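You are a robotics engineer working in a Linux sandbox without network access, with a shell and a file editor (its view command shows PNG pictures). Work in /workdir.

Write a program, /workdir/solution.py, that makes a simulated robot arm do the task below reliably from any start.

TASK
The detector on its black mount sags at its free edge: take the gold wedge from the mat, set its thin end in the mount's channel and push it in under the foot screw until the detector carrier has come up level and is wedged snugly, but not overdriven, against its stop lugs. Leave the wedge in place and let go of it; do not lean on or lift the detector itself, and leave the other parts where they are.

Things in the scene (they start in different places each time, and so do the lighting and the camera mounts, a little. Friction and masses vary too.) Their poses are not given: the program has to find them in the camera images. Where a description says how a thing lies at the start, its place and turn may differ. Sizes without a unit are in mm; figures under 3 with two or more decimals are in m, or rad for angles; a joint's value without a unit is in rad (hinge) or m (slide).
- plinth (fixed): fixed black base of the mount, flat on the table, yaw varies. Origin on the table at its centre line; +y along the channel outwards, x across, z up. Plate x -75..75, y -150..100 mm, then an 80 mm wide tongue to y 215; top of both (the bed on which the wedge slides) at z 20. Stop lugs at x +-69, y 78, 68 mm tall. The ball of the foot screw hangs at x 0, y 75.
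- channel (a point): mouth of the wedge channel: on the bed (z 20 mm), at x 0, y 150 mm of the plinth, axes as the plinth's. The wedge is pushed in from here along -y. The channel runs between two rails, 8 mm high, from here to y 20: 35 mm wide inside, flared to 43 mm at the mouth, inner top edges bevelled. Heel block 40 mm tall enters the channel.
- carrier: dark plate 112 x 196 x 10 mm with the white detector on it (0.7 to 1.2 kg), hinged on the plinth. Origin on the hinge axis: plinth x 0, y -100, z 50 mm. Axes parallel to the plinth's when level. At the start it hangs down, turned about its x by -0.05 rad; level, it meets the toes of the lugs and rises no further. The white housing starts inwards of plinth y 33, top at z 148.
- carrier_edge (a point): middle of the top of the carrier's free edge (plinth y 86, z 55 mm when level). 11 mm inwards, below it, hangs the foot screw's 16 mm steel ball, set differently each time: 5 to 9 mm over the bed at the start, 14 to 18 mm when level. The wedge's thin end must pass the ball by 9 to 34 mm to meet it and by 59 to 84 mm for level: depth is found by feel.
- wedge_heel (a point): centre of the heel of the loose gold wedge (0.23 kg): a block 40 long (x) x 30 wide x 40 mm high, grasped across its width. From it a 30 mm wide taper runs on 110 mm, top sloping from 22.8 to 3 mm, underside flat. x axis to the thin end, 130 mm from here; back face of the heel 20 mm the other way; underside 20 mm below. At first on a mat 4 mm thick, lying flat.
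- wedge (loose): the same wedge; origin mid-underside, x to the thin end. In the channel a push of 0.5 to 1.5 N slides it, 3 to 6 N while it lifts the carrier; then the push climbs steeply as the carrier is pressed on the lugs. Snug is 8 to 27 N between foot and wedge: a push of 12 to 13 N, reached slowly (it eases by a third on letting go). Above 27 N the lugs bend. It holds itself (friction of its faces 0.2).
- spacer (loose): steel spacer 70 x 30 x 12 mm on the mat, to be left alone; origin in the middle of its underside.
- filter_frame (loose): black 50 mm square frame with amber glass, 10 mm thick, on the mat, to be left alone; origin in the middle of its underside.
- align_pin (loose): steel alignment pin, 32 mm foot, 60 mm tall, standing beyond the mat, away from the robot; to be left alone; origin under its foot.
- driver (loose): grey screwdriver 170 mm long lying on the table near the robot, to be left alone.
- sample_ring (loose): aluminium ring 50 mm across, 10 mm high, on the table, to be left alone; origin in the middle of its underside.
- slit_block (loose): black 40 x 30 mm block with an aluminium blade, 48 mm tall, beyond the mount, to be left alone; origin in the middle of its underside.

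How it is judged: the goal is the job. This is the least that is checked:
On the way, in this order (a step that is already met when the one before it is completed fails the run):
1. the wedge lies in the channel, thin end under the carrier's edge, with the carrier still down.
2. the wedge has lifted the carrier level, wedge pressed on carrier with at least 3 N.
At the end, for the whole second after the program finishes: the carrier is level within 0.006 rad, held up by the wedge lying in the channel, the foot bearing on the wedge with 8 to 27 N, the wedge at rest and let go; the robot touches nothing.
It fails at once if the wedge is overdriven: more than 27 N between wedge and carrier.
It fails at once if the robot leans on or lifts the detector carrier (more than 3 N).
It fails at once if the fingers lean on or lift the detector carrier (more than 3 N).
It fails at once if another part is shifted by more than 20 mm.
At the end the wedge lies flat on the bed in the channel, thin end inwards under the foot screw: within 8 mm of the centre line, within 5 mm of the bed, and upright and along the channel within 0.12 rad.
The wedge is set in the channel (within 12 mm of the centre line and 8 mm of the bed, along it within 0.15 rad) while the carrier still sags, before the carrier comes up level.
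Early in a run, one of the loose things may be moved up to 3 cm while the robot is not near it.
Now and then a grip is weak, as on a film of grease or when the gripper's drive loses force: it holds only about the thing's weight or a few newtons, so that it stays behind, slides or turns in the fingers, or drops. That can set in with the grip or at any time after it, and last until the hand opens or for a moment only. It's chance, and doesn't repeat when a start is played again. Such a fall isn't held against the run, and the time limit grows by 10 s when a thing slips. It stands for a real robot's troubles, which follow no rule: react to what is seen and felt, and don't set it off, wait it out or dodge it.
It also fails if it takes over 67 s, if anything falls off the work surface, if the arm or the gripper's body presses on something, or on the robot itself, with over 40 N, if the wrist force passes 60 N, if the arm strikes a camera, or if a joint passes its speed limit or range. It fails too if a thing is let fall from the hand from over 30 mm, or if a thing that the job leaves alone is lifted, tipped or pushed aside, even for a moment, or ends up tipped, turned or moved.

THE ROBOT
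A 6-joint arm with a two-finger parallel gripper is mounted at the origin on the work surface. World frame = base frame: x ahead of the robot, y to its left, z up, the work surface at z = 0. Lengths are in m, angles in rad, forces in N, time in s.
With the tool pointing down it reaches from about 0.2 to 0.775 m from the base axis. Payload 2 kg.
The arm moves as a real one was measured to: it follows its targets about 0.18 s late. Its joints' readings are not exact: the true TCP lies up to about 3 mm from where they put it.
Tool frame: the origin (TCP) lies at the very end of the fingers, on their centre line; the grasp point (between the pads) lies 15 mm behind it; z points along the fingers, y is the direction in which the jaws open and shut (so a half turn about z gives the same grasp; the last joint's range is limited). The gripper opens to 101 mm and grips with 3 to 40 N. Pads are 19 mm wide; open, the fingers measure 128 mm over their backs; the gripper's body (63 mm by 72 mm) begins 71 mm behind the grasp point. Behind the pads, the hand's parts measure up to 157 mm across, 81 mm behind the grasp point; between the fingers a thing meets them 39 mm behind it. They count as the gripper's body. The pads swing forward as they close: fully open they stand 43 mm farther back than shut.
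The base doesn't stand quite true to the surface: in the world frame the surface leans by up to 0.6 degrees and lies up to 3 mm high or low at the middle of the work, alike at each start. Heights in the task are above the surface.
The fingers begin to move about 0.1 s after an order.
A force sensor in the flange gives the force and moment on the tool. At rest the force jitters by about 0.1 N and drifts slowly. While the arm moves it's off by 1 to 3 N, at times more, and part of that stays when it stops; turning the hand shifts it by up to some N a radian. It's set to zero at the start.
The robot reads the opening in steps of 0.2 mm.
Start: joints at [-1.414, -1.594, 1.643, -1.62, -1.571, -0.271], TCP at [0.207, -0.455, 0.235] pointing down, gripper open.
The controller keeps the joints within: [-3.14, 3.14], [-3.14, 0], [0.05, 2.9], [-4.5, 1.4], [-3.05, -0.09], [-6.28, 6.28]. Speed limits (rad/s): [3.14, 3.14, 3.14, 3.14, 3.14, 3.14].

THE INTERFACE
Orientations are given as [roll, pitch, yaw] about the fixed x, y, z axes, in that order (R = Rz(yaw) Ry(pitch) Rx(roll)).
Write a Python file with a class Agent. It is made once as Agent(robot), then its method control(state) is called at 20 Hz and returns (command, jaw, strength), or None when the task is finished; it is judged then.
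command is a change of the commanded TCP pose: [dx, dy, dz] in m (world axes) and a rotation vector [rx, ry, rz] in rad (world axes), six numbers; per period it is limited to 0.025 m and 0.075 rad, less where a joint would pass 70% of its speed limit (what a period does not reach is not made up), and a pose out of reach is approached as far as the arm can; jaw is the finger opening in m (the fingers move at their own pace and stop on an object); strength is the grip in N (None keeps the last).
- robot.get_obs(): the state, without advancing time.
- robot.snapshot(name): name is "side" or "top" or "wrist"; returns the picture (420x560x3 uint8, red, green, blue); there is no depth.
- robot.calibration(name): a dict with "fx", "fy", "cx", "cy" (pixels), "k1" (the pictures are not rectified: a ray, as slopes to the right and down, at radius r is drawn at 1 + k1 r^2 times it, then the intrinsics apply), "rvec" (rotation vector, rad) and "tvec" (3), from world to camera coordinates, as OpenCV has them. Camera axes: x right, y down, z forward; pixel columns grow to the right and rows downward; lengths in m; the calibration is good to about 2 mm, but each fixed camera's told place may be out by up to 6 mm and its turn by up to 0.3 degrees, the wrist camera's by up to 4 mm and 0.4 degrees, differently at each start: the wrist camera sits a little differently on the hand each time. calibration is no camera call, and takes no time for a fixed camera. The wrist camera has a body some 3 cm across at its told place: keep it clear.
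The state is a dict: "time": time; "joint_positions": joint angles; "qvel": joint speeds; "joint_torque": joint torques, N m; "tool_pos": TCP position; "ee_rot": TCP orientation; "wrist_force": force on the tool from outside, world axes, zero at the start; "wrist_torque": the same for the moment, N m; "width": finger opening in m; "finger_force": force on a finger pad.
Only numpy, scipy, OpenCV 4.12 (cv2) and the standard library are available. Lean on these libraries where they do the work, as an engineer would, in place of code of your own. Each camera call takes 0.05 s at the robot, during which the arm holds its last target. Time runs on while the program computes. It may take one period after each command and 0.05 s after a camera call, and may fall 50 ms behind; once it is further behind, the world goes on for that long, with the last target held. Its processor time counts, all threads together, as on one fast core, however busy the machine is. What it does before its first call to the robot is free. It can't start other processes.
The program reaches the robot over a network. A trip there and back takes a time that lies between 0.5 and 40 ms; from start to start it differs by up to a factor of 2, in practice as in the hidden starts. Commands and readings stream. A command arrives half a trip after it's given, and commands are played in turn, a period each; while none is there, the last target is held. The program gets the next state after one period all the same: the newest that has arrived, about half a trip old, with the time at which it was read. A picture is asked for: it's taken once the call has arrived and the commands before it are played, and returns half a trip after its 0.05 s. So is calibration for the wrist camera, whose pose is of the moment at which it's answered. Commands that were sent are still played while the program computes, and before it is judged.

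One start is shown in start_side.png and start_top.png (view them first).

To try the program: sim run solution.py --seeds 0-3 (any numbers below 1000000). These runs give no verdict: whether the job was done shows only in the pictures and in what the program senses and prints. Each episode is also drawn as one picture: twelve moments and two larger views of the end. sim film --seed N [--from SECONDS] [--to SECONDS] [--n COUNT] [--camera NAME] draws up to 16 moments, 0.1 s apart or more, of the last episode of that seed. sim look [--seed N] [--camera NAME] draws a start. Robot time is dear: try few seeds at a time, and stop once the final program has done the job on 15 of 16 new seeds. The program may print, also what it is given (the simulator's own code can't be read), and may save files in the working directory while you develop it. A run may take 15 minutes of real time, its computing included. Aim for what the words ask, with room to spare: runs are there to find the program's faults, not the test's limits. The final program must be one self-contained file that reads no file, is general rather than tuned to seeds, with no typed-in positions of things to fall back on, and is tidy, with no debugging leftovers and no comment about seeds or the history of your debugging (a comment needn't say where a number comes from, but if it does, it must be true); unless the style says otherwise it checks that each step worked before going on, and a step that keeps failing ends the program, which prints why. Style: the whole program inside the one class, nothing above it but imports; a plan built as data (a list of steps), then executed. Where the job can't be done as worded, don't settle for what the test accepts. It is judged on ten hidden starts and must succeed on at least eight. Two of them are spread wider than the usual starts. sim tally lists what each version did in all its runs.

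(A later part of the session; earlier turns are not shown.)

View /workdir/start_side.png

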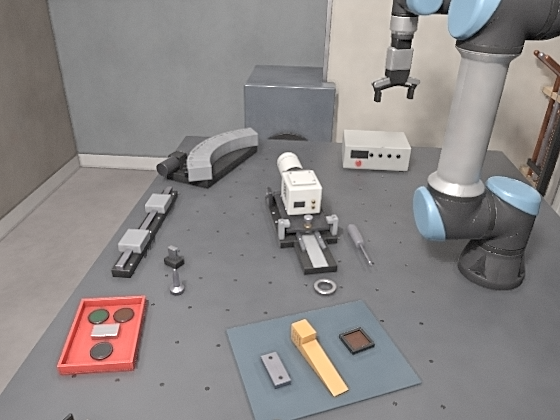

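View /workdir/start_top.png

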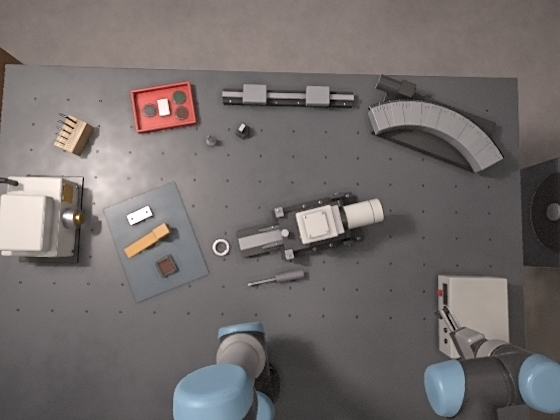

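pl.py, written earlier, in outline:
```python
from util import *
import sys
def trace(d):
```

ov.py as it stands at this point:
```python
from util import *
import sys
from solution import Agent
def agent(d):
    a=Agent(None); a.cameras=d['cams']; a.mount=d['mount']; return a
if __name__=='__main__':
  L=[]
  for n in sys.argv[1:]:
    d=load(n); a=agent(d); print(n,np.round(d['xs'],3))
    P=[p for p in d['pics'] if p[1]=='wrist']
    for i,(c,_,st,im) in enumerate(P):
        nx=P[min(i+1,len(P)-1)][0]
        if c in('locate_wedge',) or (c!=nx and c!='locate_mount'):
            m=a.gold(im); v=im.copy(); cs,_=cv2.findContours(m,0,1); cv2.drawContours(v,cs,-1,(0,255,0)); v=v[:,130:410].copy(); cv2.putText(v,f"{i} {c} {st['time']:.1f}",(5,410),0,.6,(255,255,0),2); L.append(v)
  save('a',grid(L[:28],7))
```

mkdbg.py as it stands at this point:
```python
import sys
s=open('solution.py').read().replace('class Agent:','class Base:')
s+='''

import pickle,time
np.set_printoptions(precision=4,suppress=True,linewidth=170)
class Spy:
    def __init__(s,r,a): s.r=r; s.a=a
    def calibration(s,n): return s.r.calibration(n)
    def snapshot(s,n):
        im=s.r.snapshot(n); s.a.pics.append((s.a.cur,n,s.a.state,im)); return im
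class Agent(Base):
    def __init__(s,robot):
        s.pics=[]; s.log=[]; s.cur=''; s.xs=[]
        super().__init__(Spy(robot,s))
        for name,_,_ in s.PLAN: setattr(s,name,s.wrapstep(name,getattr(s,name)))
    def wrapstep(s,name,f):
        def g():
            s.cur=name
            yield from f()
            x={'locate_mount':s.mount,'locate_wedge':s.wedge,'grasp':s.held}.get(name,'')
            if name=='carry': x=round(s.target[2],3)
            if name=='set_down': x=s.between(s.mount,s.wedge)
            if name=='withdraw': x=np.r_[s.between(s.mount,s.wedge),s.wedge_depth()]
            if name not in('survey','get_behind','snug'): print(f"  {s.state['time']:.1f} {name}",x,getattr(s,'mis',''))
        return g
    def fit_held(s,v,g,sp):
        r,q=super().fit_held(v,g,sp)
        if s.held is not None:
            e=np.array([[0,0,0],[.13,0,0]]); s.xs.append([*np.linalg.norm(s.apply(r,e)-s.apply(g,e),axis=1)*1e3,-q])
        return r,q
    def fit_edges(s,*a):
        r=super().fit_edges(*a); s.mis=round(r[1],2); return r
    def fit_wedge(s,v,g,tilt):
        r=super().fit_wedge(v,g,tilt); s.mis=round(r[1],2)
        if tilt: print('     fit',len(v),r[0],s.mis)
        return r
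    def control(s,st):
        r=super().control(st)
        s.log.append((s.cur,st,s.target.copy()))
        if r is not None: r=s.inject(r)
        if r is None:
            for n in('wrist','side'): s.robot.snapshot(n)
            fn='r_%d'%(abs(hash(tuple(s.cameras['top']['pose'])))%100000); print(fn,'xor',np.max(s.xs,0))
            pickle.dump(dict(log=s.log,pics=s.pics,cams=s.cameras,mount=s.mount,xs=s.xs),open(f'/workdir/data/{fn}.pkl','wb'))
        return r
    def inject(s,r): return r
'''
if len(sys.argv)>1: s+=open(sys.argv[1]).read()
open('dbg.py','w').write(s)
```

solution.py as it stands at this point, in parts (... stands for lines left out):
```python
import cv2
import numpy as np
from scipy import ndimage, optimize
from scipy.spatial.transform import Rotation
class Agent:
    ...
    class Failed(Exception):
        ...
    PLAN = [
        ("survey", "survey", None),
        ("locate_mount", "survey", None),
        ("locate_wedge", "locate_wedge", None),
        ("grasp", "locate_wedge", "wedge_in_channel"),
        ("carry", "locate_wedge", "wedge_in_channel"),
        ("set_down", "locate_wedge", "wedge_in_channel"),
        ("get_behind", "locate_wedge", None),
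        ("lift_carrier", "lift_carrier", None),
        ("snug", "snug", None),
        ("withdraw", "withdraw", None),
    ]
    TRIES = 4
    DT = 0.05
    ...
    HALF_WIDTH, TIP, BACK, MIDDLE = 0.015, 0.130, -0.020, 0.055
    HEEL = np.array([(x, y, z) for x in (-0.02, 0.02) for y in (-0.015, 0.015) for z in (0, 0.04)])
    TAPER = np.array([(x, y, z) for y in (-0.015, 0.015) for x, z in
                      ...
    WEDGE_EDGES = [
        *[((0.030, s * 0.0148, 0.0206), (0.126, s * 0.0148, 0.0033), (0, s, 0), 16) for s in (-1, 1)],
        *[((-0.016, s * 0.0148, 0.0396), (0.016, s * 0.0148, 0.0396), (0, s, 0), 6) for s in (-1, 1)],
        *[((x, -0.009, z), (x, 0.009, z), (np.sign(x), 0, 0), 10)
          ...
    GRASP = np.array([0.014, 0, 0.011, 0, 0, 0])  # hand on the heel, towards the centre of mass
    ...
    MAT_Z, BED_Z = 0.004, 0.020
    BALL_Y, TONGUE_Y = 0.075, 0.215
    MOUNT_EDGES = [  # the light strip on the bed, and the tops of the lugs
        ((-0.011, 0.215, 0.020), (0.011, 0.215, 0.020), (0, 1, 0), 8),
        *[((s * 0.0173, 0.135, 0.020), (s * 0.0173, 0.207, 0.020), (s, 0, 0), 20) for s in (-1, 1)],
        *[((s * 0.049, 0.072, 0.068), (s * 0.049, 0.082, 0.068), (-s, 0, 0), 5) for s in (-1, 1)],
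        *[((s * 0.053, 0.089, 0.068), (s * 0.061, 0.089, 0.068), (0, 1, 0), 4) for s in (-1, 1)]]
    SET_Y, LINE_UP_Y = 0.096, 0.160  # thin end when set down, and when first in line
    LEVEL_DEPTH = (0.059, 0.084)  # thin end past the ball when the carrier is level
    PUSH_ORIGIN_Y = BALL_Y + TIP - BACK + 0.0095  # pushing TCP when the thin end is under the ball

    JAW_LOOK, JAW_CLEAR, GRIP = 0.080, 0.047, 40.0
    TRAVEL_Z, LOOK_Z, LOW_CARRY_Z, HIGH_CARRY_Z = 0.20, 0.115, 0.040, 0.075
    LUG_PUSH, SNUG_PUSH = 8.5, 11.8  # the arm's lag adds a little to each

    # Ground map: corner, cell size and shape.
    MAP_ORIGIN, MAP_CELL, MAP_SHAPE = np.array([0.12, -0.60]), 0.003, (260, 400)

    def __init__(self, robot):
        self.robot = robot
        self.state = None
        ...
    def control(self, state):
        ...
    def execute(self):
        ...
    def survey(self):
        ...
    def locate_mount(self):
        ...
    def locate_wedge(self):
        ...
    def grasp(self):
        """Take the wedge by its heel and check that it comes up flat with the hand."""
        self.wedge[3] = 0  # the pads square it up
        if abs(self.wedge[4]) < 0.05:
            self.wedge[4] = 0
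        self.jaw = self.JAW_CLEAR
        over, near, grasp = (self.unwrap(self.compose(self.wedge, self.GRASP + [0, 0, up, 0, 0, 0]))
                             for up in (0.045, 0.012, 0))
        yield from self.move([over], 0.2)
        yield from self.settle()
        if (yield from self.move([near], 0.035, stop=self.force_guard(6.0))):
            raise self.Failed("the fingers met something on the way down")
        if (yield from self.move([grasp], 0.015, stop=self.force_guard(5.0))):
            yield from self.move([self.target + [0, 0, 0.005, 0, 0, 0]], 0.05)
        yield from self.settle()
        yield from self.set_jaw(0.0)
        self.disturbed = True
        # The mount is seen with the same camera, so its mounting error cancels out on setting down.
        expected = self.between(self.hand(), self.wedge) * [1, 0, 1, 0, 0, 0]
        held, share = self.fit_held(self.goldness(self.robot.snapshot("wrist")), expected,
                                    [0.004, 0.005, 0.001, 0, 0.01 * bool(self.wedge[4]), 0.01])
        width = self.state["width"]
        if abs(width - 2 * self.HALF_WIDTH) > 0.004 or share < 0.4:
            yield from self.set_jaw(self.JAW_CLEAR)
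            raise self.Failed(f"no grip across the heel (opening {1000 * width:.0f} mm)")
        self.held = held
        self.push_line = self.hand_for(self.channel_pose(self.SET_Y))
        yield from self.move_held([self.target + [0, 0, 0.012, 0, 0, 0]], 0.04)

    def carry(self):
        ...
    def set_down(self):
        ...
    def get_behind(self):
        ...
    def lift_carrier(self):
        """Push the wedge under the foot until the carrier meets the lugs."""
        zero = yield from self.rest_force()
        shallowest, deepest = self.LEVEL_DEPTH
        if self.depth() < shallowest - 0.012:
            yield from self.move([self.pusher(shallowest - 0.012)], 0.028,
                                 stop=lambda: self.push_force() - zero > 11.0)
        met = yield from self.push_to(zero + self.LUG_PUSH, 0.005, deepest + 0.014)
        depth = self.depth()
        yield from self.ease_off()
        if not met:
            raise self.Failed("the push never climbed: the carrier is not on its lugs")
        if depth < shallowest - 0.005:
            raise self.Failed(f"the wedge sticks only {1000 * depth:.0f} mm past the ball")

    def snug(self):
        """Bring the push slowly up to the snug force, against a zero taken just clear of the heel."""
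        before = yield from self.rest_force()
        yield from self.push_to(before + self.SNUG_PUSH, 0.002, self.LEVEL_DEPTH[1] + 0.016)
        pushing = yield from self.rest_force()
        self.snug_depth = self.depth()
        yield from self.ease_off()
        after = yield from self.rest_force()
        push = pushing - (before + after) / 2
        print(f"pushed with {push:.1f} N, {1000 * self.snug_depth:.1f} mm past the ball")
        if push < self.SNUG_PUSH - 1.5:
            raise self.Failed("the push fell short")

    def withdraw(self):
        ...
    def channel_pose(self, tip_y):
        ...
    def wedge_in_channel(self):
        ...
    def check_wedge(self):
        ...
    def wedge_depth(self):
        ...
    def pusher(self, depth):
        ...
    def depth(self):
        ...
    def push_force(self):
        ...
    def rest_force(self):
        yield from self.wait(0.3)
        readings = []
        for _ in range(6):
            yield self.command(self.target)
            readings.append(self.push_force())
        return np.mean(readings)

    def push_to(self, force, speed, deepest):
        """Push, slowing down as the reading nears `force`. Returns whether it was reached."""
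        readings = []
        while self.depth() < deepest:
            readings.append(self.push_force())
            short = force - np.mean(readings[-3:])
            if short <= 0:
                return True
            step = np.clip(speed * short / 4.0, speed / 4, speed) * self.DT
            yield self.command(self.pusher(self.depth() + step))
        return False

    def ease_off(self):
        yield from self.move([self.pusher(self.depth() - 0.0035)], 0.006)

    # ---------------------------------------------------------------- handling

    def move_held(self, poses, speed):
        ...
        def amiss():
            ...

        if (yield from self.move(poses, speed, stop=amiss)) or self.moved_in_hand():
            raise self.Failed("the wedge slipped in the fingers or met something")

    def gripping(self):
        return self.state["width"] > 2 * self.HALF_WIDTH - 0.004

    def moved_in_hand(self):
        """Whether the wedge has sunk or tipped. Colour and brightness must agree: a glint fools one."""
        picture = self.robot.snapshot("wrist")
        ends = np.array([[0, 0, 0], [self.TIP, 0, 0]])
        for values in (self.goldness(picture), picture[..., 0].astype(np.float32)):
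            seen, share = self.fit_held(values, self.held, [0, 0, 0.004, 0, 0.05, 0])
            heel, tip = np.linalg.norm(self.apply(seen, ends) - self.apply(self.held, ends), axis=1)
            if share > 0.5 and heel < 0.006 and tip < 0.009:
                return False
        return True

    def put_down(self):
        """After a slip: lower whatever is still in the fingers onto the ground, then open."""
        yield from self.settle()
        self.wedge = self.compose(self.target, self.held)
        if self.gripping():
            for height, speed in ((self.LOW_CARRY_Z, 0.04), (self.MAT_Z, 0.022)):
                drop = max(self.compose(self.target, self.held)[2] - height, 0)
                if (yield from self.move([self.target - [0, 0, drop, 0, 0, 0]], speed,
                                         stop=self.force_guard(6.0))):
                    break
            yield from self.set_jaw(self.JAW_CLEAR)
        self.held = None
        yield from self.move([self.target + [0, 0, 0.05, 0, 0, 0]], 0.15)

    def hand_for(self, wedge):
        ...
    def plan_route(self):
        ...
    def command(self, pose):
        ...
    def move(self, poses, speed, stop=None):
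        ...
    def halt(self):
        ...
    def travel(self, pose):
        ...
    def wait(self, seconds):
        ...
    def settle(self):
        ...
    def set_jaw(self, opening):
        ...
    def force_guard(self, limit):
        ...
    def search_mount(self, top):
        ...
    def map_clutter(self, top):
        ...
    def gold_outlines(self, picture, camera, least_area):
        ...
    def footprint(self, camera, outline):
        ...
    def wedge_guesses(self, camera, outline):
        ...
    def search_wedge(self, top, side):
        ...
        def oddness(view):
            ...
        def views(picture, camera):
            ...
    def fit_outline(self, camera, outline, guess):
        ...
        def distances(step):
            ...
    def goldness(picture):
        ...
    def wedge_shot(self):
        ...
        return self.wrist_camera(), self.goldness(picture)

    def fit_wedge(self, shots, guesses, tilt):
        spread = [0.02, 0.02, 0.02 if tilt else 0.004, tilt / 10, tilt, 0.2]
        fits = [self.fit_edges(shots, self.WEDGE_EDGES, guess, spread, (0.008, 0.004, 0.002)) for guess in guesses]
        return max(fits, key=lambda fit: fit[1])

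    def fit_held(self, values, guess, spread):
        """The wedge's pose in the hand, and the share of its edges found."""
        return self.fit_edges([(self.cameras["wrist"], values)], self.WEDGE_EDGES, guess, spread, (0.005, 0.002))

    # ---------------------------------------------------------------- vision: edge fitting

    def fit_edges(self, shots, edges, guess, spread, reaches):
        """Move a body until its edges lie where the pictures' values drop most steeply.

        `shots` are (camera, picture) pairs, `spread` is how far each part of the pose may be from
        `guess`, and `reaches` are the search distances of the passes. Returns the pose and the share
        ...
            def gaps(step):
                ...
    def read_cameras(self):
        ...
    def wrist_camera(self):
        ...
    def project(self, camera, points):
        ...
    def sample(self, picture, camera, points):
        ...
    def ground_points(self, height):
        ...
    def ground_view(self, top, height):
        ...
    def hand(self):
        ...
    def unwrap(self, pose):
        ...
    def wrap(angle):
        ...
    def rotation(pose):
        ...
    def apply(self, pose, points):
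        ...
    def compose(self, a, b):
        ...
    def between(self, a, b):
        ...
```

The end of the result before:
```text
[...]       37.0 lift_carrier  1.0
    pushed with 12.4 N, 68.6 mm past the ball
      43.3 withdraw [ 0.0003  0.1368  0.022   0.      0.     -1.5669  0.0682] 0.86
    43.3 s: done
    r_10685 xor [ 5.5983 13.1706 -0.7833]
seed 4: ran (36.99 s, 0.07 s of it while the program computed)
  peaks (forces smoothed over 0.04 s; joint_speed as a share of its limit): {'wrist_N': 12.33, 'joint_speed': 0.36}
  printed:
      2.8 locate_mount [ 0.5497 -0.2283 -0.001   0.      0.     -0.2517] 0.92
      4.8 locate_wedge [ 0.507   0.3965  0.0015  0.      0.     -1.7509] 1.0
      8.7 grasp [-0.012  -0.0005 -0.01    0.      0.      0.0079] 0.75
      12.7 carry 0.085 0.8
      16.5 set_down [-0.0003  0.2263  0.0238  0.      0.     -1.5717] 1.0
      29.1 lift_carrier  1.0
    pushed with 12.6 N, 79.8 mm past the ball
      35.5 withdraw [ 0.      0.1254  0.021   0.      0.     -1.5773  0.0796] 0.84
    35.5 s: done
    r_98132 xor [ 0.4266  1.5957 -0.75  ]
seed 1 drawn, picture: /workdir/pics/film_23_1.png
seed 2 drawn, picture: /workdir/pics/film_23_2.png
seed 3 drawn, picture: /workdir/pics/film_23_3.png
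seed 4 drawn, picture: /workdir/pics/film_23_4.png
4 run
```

```bash
cd /workdir; cat > pl2.py <<'E'
from pl import *
L=[]
for f in sys.argv[1:]:
    d=load(f); T,n=trace(d); k=np.isin(n,['lift_carrier','snug','withdraw']); A=T[k]; F=A[:,5:8]-A[6:12,5:8].mean(0)
    k=A[:,1]>A[:,1].max()-8
    L.append(np.hstack([plot([(A[:,0],F[:,i]) for i in range(3)]+[(A[:,0],A[:,1]/10)],1200,330,(-4,15)),plot([(A[k,1],F[k,1])],500,330,(-4,15))]))
save('a',np.vstack(L))
E
python3 pl2.py r_834 r_51052 r_10685 r_98132; python3 -c "
from ov import *
d=load('r_10685'); print(np.array(d['xs'])[:12])
P=[p for p in d['pics'] if p[1]=='wrist']; save('b',grid([p[3][:,140:420] for p in P[2:12]],5))"
```

View /workdir/pics/a.png

View /workdir/pics/b.png

```text
[[ 0.8023  1.4281 -0.85  ]
 [ 1.7684  3.0583 -0.9   ]
 [ 1.633   3.1195 -0.9   ]
 [ 1.7474  3.1256 -0.9   ]
 [ 1.6745  3.0447 -0.9   ]
 [ 1.7521  2.9666 -0.9   ]
 [ 5.5983 13.1706 -0.8333]
 [ 5.1577 11.8492 -0.8833]
 [ 0.311   1.0387 -0.7833]
 [ 0.3108  1.0418 -0.7833]
 [ 0.3194  1.0839 -0.7833]
 [ 0.3052  1.0022 -0.7833]]
```

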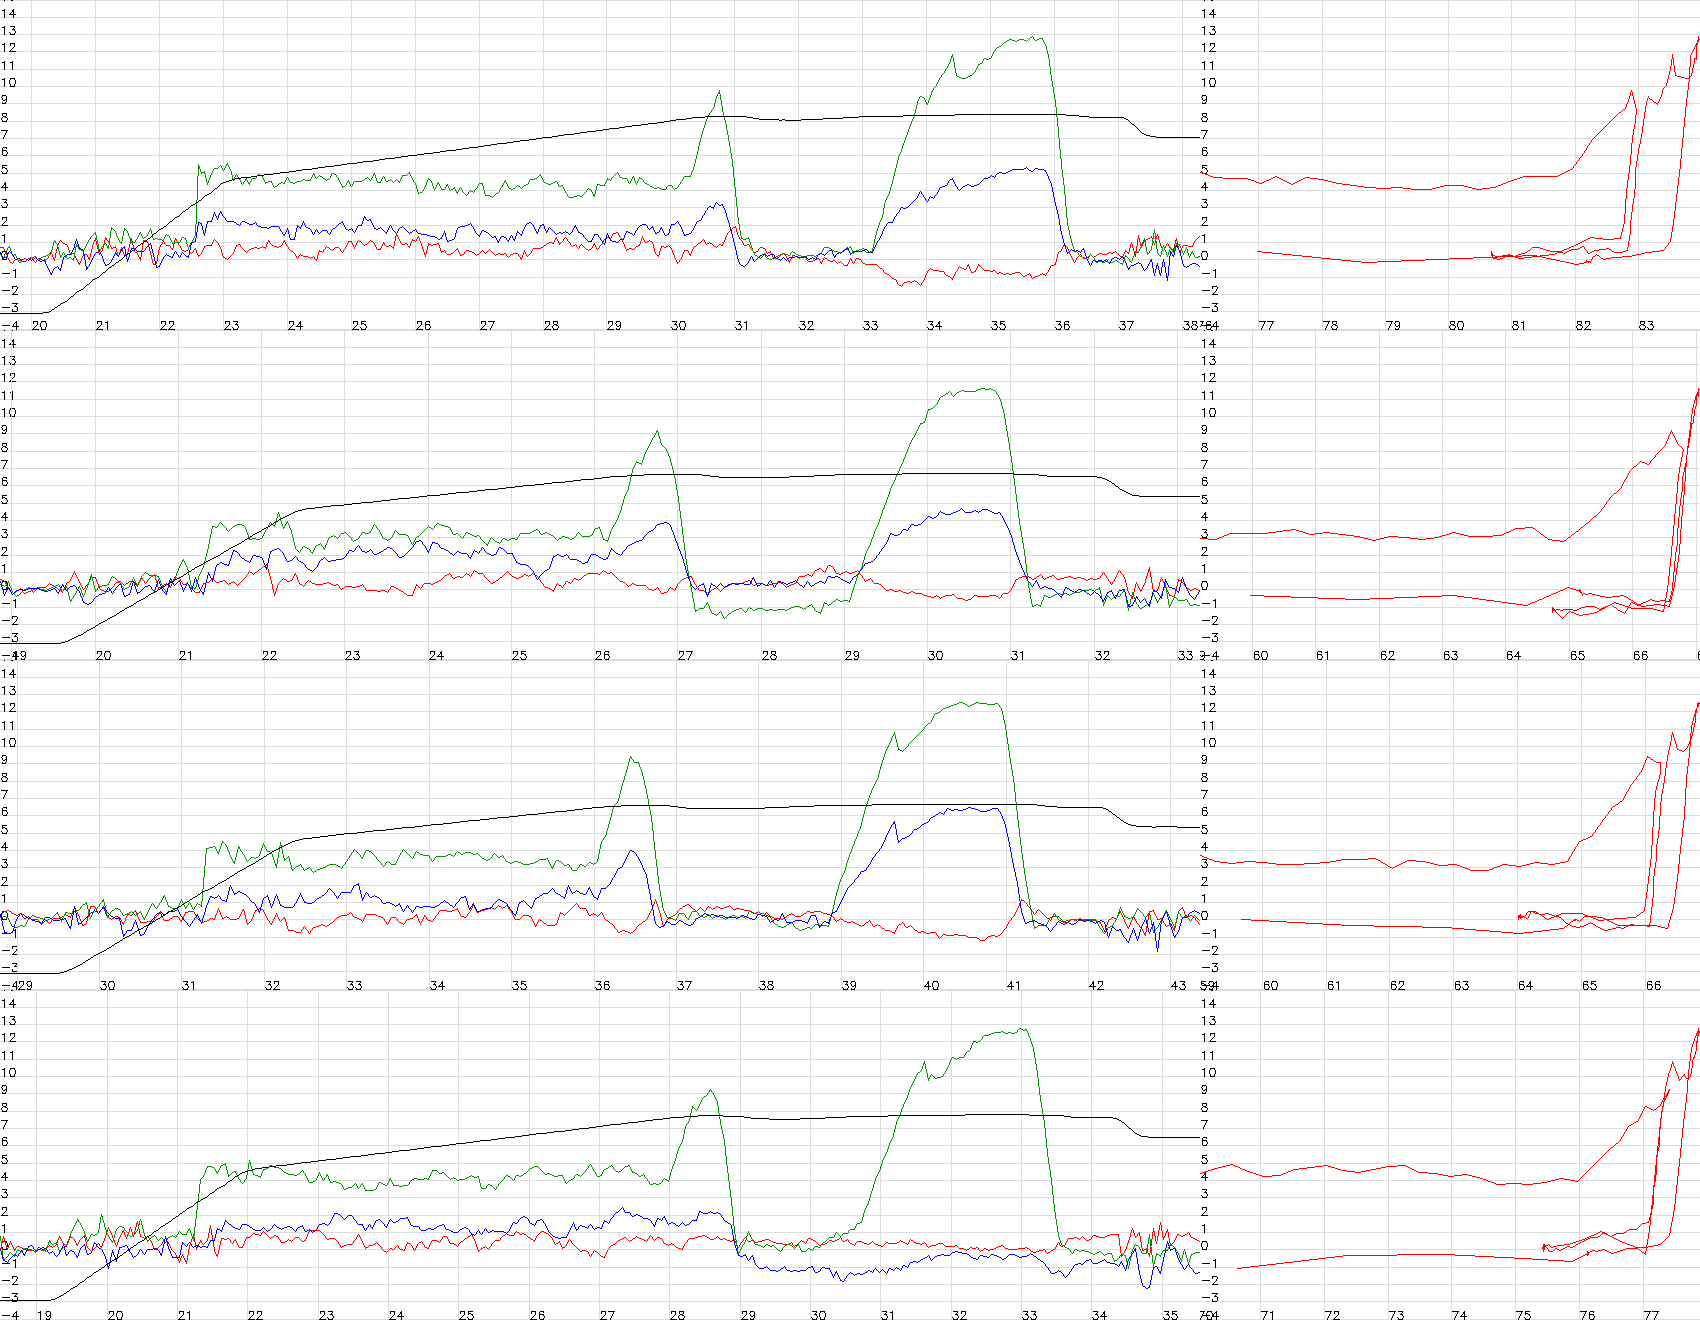

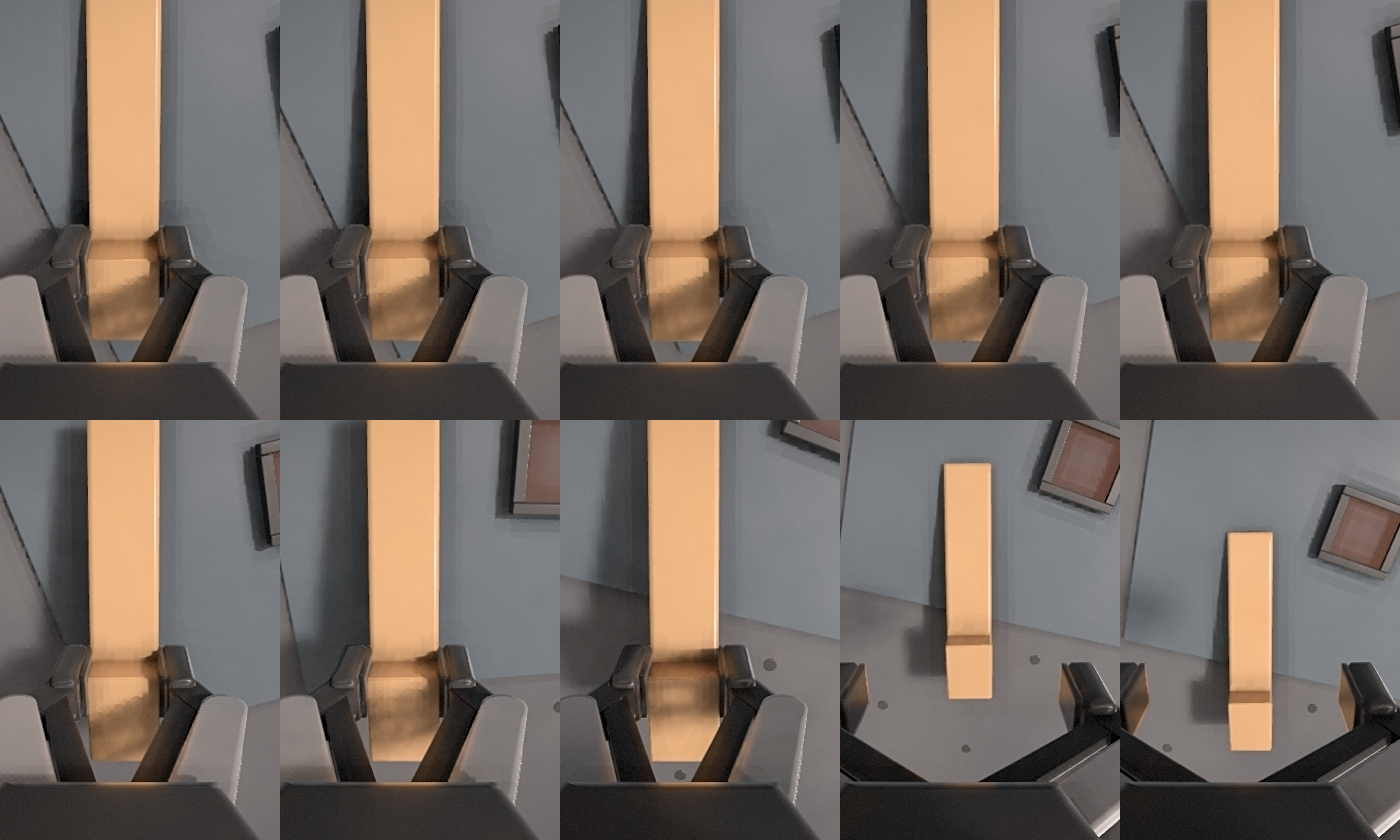

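```bash
cd /workdir; python3 - <<'E'
s=open('solution.py').read()
def rep(a,b):
    global s
    assert s.count(a)==1,a
    s=s.replace(a,b)
def cut(a,b,new):
    global s
    i=s.index(a); j=s.index(b,i); s=s[:i]+new+s[j:]
cut("    def moved_in_hand","    def put_down",'''    def moved_in_hand(self):
        """Whether the wedge has sunk or tipped by more than the light on its bevels can feign."""
        seen, share = self.fit_held(self.held, [0, 0, 0.004, 0, 0.05, 0])
        ends = np.array([[0, 0, 0], [self.TIP, 0, 0]])
        heel, tip = np.linalg.norm(self.apply(seen, ends) - self.apply(self.held, ends), axis=1)
        return share < 0.5 or heel > 0.008 or tip > 0.016

''')
cut("    def fit_held","    # ---------------------------------------------------------------- vision: edge",'''    def fit_held(self, guess, spread):
        """The wedge's pose in the hand, and the share of its edges found."""
        shot = self.cameras["wrist"], self.goldness(self.robot.snapshot("wrist"))
        return self.fit_edges([shot], self.WEDGE_EDGES, guess, spread, (0.005, 0.002))

''')
rep("self.fit_held(self.goldness(self.robot.snapshot(\"wrist\")), expected,\n                                    [","self.fit_held(expected, [")
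rep("0.115, 0.040, 0.075","0.115, 0.044, 0.075")
rep("    LUG_PUSH, SNUG_PUSH = 8.5, 11.8  # the arm's lag adds a little to each\n","    SNUG_PUSH = 11.8  # the arm's lag adds about half a newton\n")
cut("        met = yield from self.push_to","        depth = self.depth()",'''        readings = []

        def climbing():
            readings.append(self.push_force() - zero)
            return np.mean(readings[-3:]) > np.clip(np.median(readings) + 3.0, 6.0, 9.5)

        met = yield from self.move([self.pusher(deepest + 0.012)], 0.005, stop=climbing)
''')
cut("        yield from self.push_to(before","        self.snug_depth = self.depth()",'''        for _ in range(3):  # the push drops a little when the wedge breaks loose
            yield from self.push_to(before + self.SNUG_PUSH)
            pushing = yield from self.rest_force()
            if pushing - before > self.SNUG_PUSH - 0.3:
                break
''')
cut("    def push_to","    def ease_off",'''    def push_to(self, force):
        """Push, slowing down as the reading nears `force`."""
        readings = []
        while self.depth() < self.LEVEL_DEPTH[1] + 0.014:
            readings.append(self.push_force())
            short = force - np.mean(readings[-3:])
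            if short <= 0:
                return
            yield self.command(self.pusher(self.depth() + np.clip(0.0005 * short, 0.0005, 0.002) * self.DT))

''')
open('solution.py','w').write(s)
s=open('mkdbg.py').read()
rep("def fit_held(s,v,g,sp)","def fit_held(s,g,sp)"); rep("fit_held(v,g,sp)","fit_held(g,sp)")
open('mkdbg.py','w').write(s)
E
cat > inj.py <<'E'

    def inject(s,r):
        if not hasattr(s,'mode'):
            g=np.random.default_rng(int(abs(s.cameras['top']['pose'][0])*1e7)); s.mode=MODE; s.when=g.uniform(.5,4.2); s.t0=None; s.over=False
        t=s.state['time']
        if s.cur=='carry' and s.t0 is None: s.t0=t+s.when
        if s.t0 is None or t<s.t0 or s.over: return r
        if not hasattr(s,'said'): s.said=1; print(f'   INJECT {s.mode} at {t:.1f}',s.cur,s.target)
        if r[1]>0.03: s.over=True; return r
        if s.mode=='drop':
            if t>s.t0+.3: s.over=True
            return r[0],.036,r[2]
        return r[0],r[1],3.
E
python3 mkdbg.py inj.py; sed -i 's/=MODE/="drop"/' dbg.py; sim run dbg.py --seeds 6-9; python3 off.py >/dev/null 2>&1; ls -la pics/a.png
```

```text
seed 6: ran (41.1 s, 0.07 s of it while the program computed)
  peaks (forces smoothed over 0.04 s; joint_speed as a share of its limit): {'wrist_N': 16.33, 'joint_speed': 0.39}
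  printed:
      2.6 locate_mount [ 0.4431 -0.1685  0.0044  0.      0.     -0.0781] 0.98
      4.5 locate_wedge [ 0.4348  0.4121  0.0067  0.      0.     -1.3264] 1.0
      8.4 grasp [-0.0112 -0.0016 -0.0093  0.      0.      0.01  ] 0.82
       INJECT drop at 10.8 carry [ 0.4659  0.1033  0.0533  0.      0.     -1.6589]
    11.1 s: carry failed: the wedge slipped in the fingers or met something
         fit 1 [ 0.4626  0.1189  0.009   0.0005 -0.2143 -1.6012] 1.0
         fit 2 [ 0.4627  0.1187  0.0095  0.0005 -0.2194 -1.6015] 1.0
      13.8 locate_wedge [ 0.4627  0.1187  0.0095  0.0005 -0.2194 -1.6015] 1.0
      18.0 grasp [-0.0131 -0.0015 -0.0111 -0.     -0.0014  0.0079] 0.8
      19.6 carry 0.055 0.97
      22.8 set_down [ 0.0003  0.2258  0.0229  0.      0.     -1.5703] 0.87
      32.1 lift_carrier  0.87
    pushed with 12.7 N, 64.7 mm past the ball
      39.6 withdraw [ 0.0002  0.1402  0.0204  0.      0.     -1.5747  0.0648] 0.95
    39.6 s: done
    r_67205 xor [27.167  14.1337 -0.55  ]
seed 7: stopped at 20.94 s: the force at the wrist passed 60 N (20.94 s, 0.06 s of it while the program computed)
  peaks (forces smoothed over 0.04 s; joint_speed as a share of its limit): {'wrist_N': 60.93, 'joint_speed': 0.47}
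  printed:
      2.9 locate_mount [ 0.5829 -0.1575  0.0025  0.      0.     -0.1632] 0.92
      5.7 locate_wedge [0.3847 0.2997 0.0051 0.     0.     0.9405] 1.0
      9.6 grasp [-0.0116  0.0008 -0.0091  0.      0.     -0.0072] 0.84
       INJECT drop at 13.0 carry [0.6004 0.1251 0.0531 0.     0.     4.028 ]
    13.6 s: carry failed: the wedge slipped in the fingers or met something
         fit 1 [ 0.6041  0.1384  0.0031 -0.003   0.0056 -2.237 ] 1.0
         fit 2 [ 0.604   0.1384  0.0036 -0.0048  0.0061 -2.2359] 1.0
      16.3 locate_wedge [ 0.604   0.1384  0.0036 -0.0048  0.0061 -2.2359] 1.0
      20.3 grasp [-0.0126  0.0009 -0.0111  0.      0.     -0.0007] 0.72
    20.7 s: carry failed: the wedge slipped in the fingers or met something
seed 8: ran (43.65 s, 0.05 s of it while the program computed)
  peaks (forces smoothed over 0.04 s; joint_speed as a share of its limit): {'wrist_N': 16.95, 'joint_speed': 0.41}
  printed:
      2.7 locate_mount [ 0.4969 -0.1618  0.0025  0.      0.      0.1684] 0.92
      5.9 locate_wedge [0.395  0.1687 0.0054 0.     0.     1.7419] 1.0
      9.8 grasp [-0.0144  0.0013 -0.011   0.      0.     -0.0104] 0.97
       INJECT drop at 13.1 carry [ 0.5334  0.1536  0.055   0.      0.     -1.1506]
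    13.5 s: carry failed: the wedge slipped in the fingers or met something
         fit 1 [ 0.5254  0.1643  0.0061  0.0054  0.0321 -1.1159] 1.0
         fit 2 [ 0.5258  0.1644  0.0069  0.0122  0.0388 -1.1175] 1.0
      16.2 locate_wedge [ 0.5258  0.1644  0.0069  0.0122  0.0388 -1.1175] 1.0
      20.1 grasp [-0.0111  0.0009 -0.0107  0.      0.     -0.0081] 0.93
      22.2 carry 0.055 0.88
      25.4 set_down [ 0.      0.2261  0.0217  0.      0.     -1.5638] 0.9
      35.0 lift_carrier  0.9
    pushed with 12.5 N, 65.8 mm past the ball
      42.2 withdraw [-0.0003  0.1393  0.0217  0.      0.     -1.5614  0.0657] 0.91
    42.2 s: done
    r_28458 xor [ 6.8164 38.7153 -0.4688]
seed 9: ran (45.09 s, 0.06 s of it while the program computed)
  peaks (forces smoothed over 0.04 s; joint_speed as a share of its limit): {'wrist_N': 14.23, 'joint_speed': 0.41}
  printed:
      2.5 locate_mount [ 0.5251 -0.2395  0.0014  0.      0.      0.2565] 1.0
      5.7 locate_wedge [0.4311 0.2716 0.0052 0.     0.     1.7893] 0.96
      9.6 grasp [-0.0133 -0.0021 -0.0093  0.      0.      0.0106] 0.78
       INJECT drop at 13.6 carry [ 0.4675  0.0382  0.0533  0.      0.     -1.3249]
    13.9 s: carry failed: the wedge slipped in the fingers or met something
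         fit 1 [ 0.4631  0.0509  0.0066 -0.0018 -0.2164 -1.3288] 1.0
         fit 2 [ 0.4633  0.0509  0.0071 -0.0013 -0.2102 -1.3303] 0.99
      16.5 locate_wedge [ 0.4633  0.0509  0.0071 -0.0013 -0.2102 -1.3303] 0.99
      20.6 grasp [-0.0136 -0.0022 -0.0111  0.     -0.0016  0.0128] 0.93
      22.3 carry 0.055 0.93
      25.4 set_down [ 0.0004  0.2272  0.0206  0.      0.     -1.5769] 0.95
      36.2 lift_carrier  0.95
    pushed with 12.8 N, 71.8 mm past the ball
      43.6 withdraw [-0.      0.1322  0.0237  0.      0.     -1.5883  0.0728] 0.83
    43.6 s: done
    r_20396 xor [ 7.2153  6.583  -0.4667]
seed 6 drawn, picture: /workdir/pics/film_27_6.png
seed 7 drawn, picture: /workdir/pics/film_27_7.png
seed 8 drawn, picture: /workdir/pics/film_27_8.png
seed 9 drawn, picture: /workdir/pics/film_27_9.png
4 run
-rw-r--r-- 1 agent agent 3089931 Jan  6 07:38 pics/a.png
```

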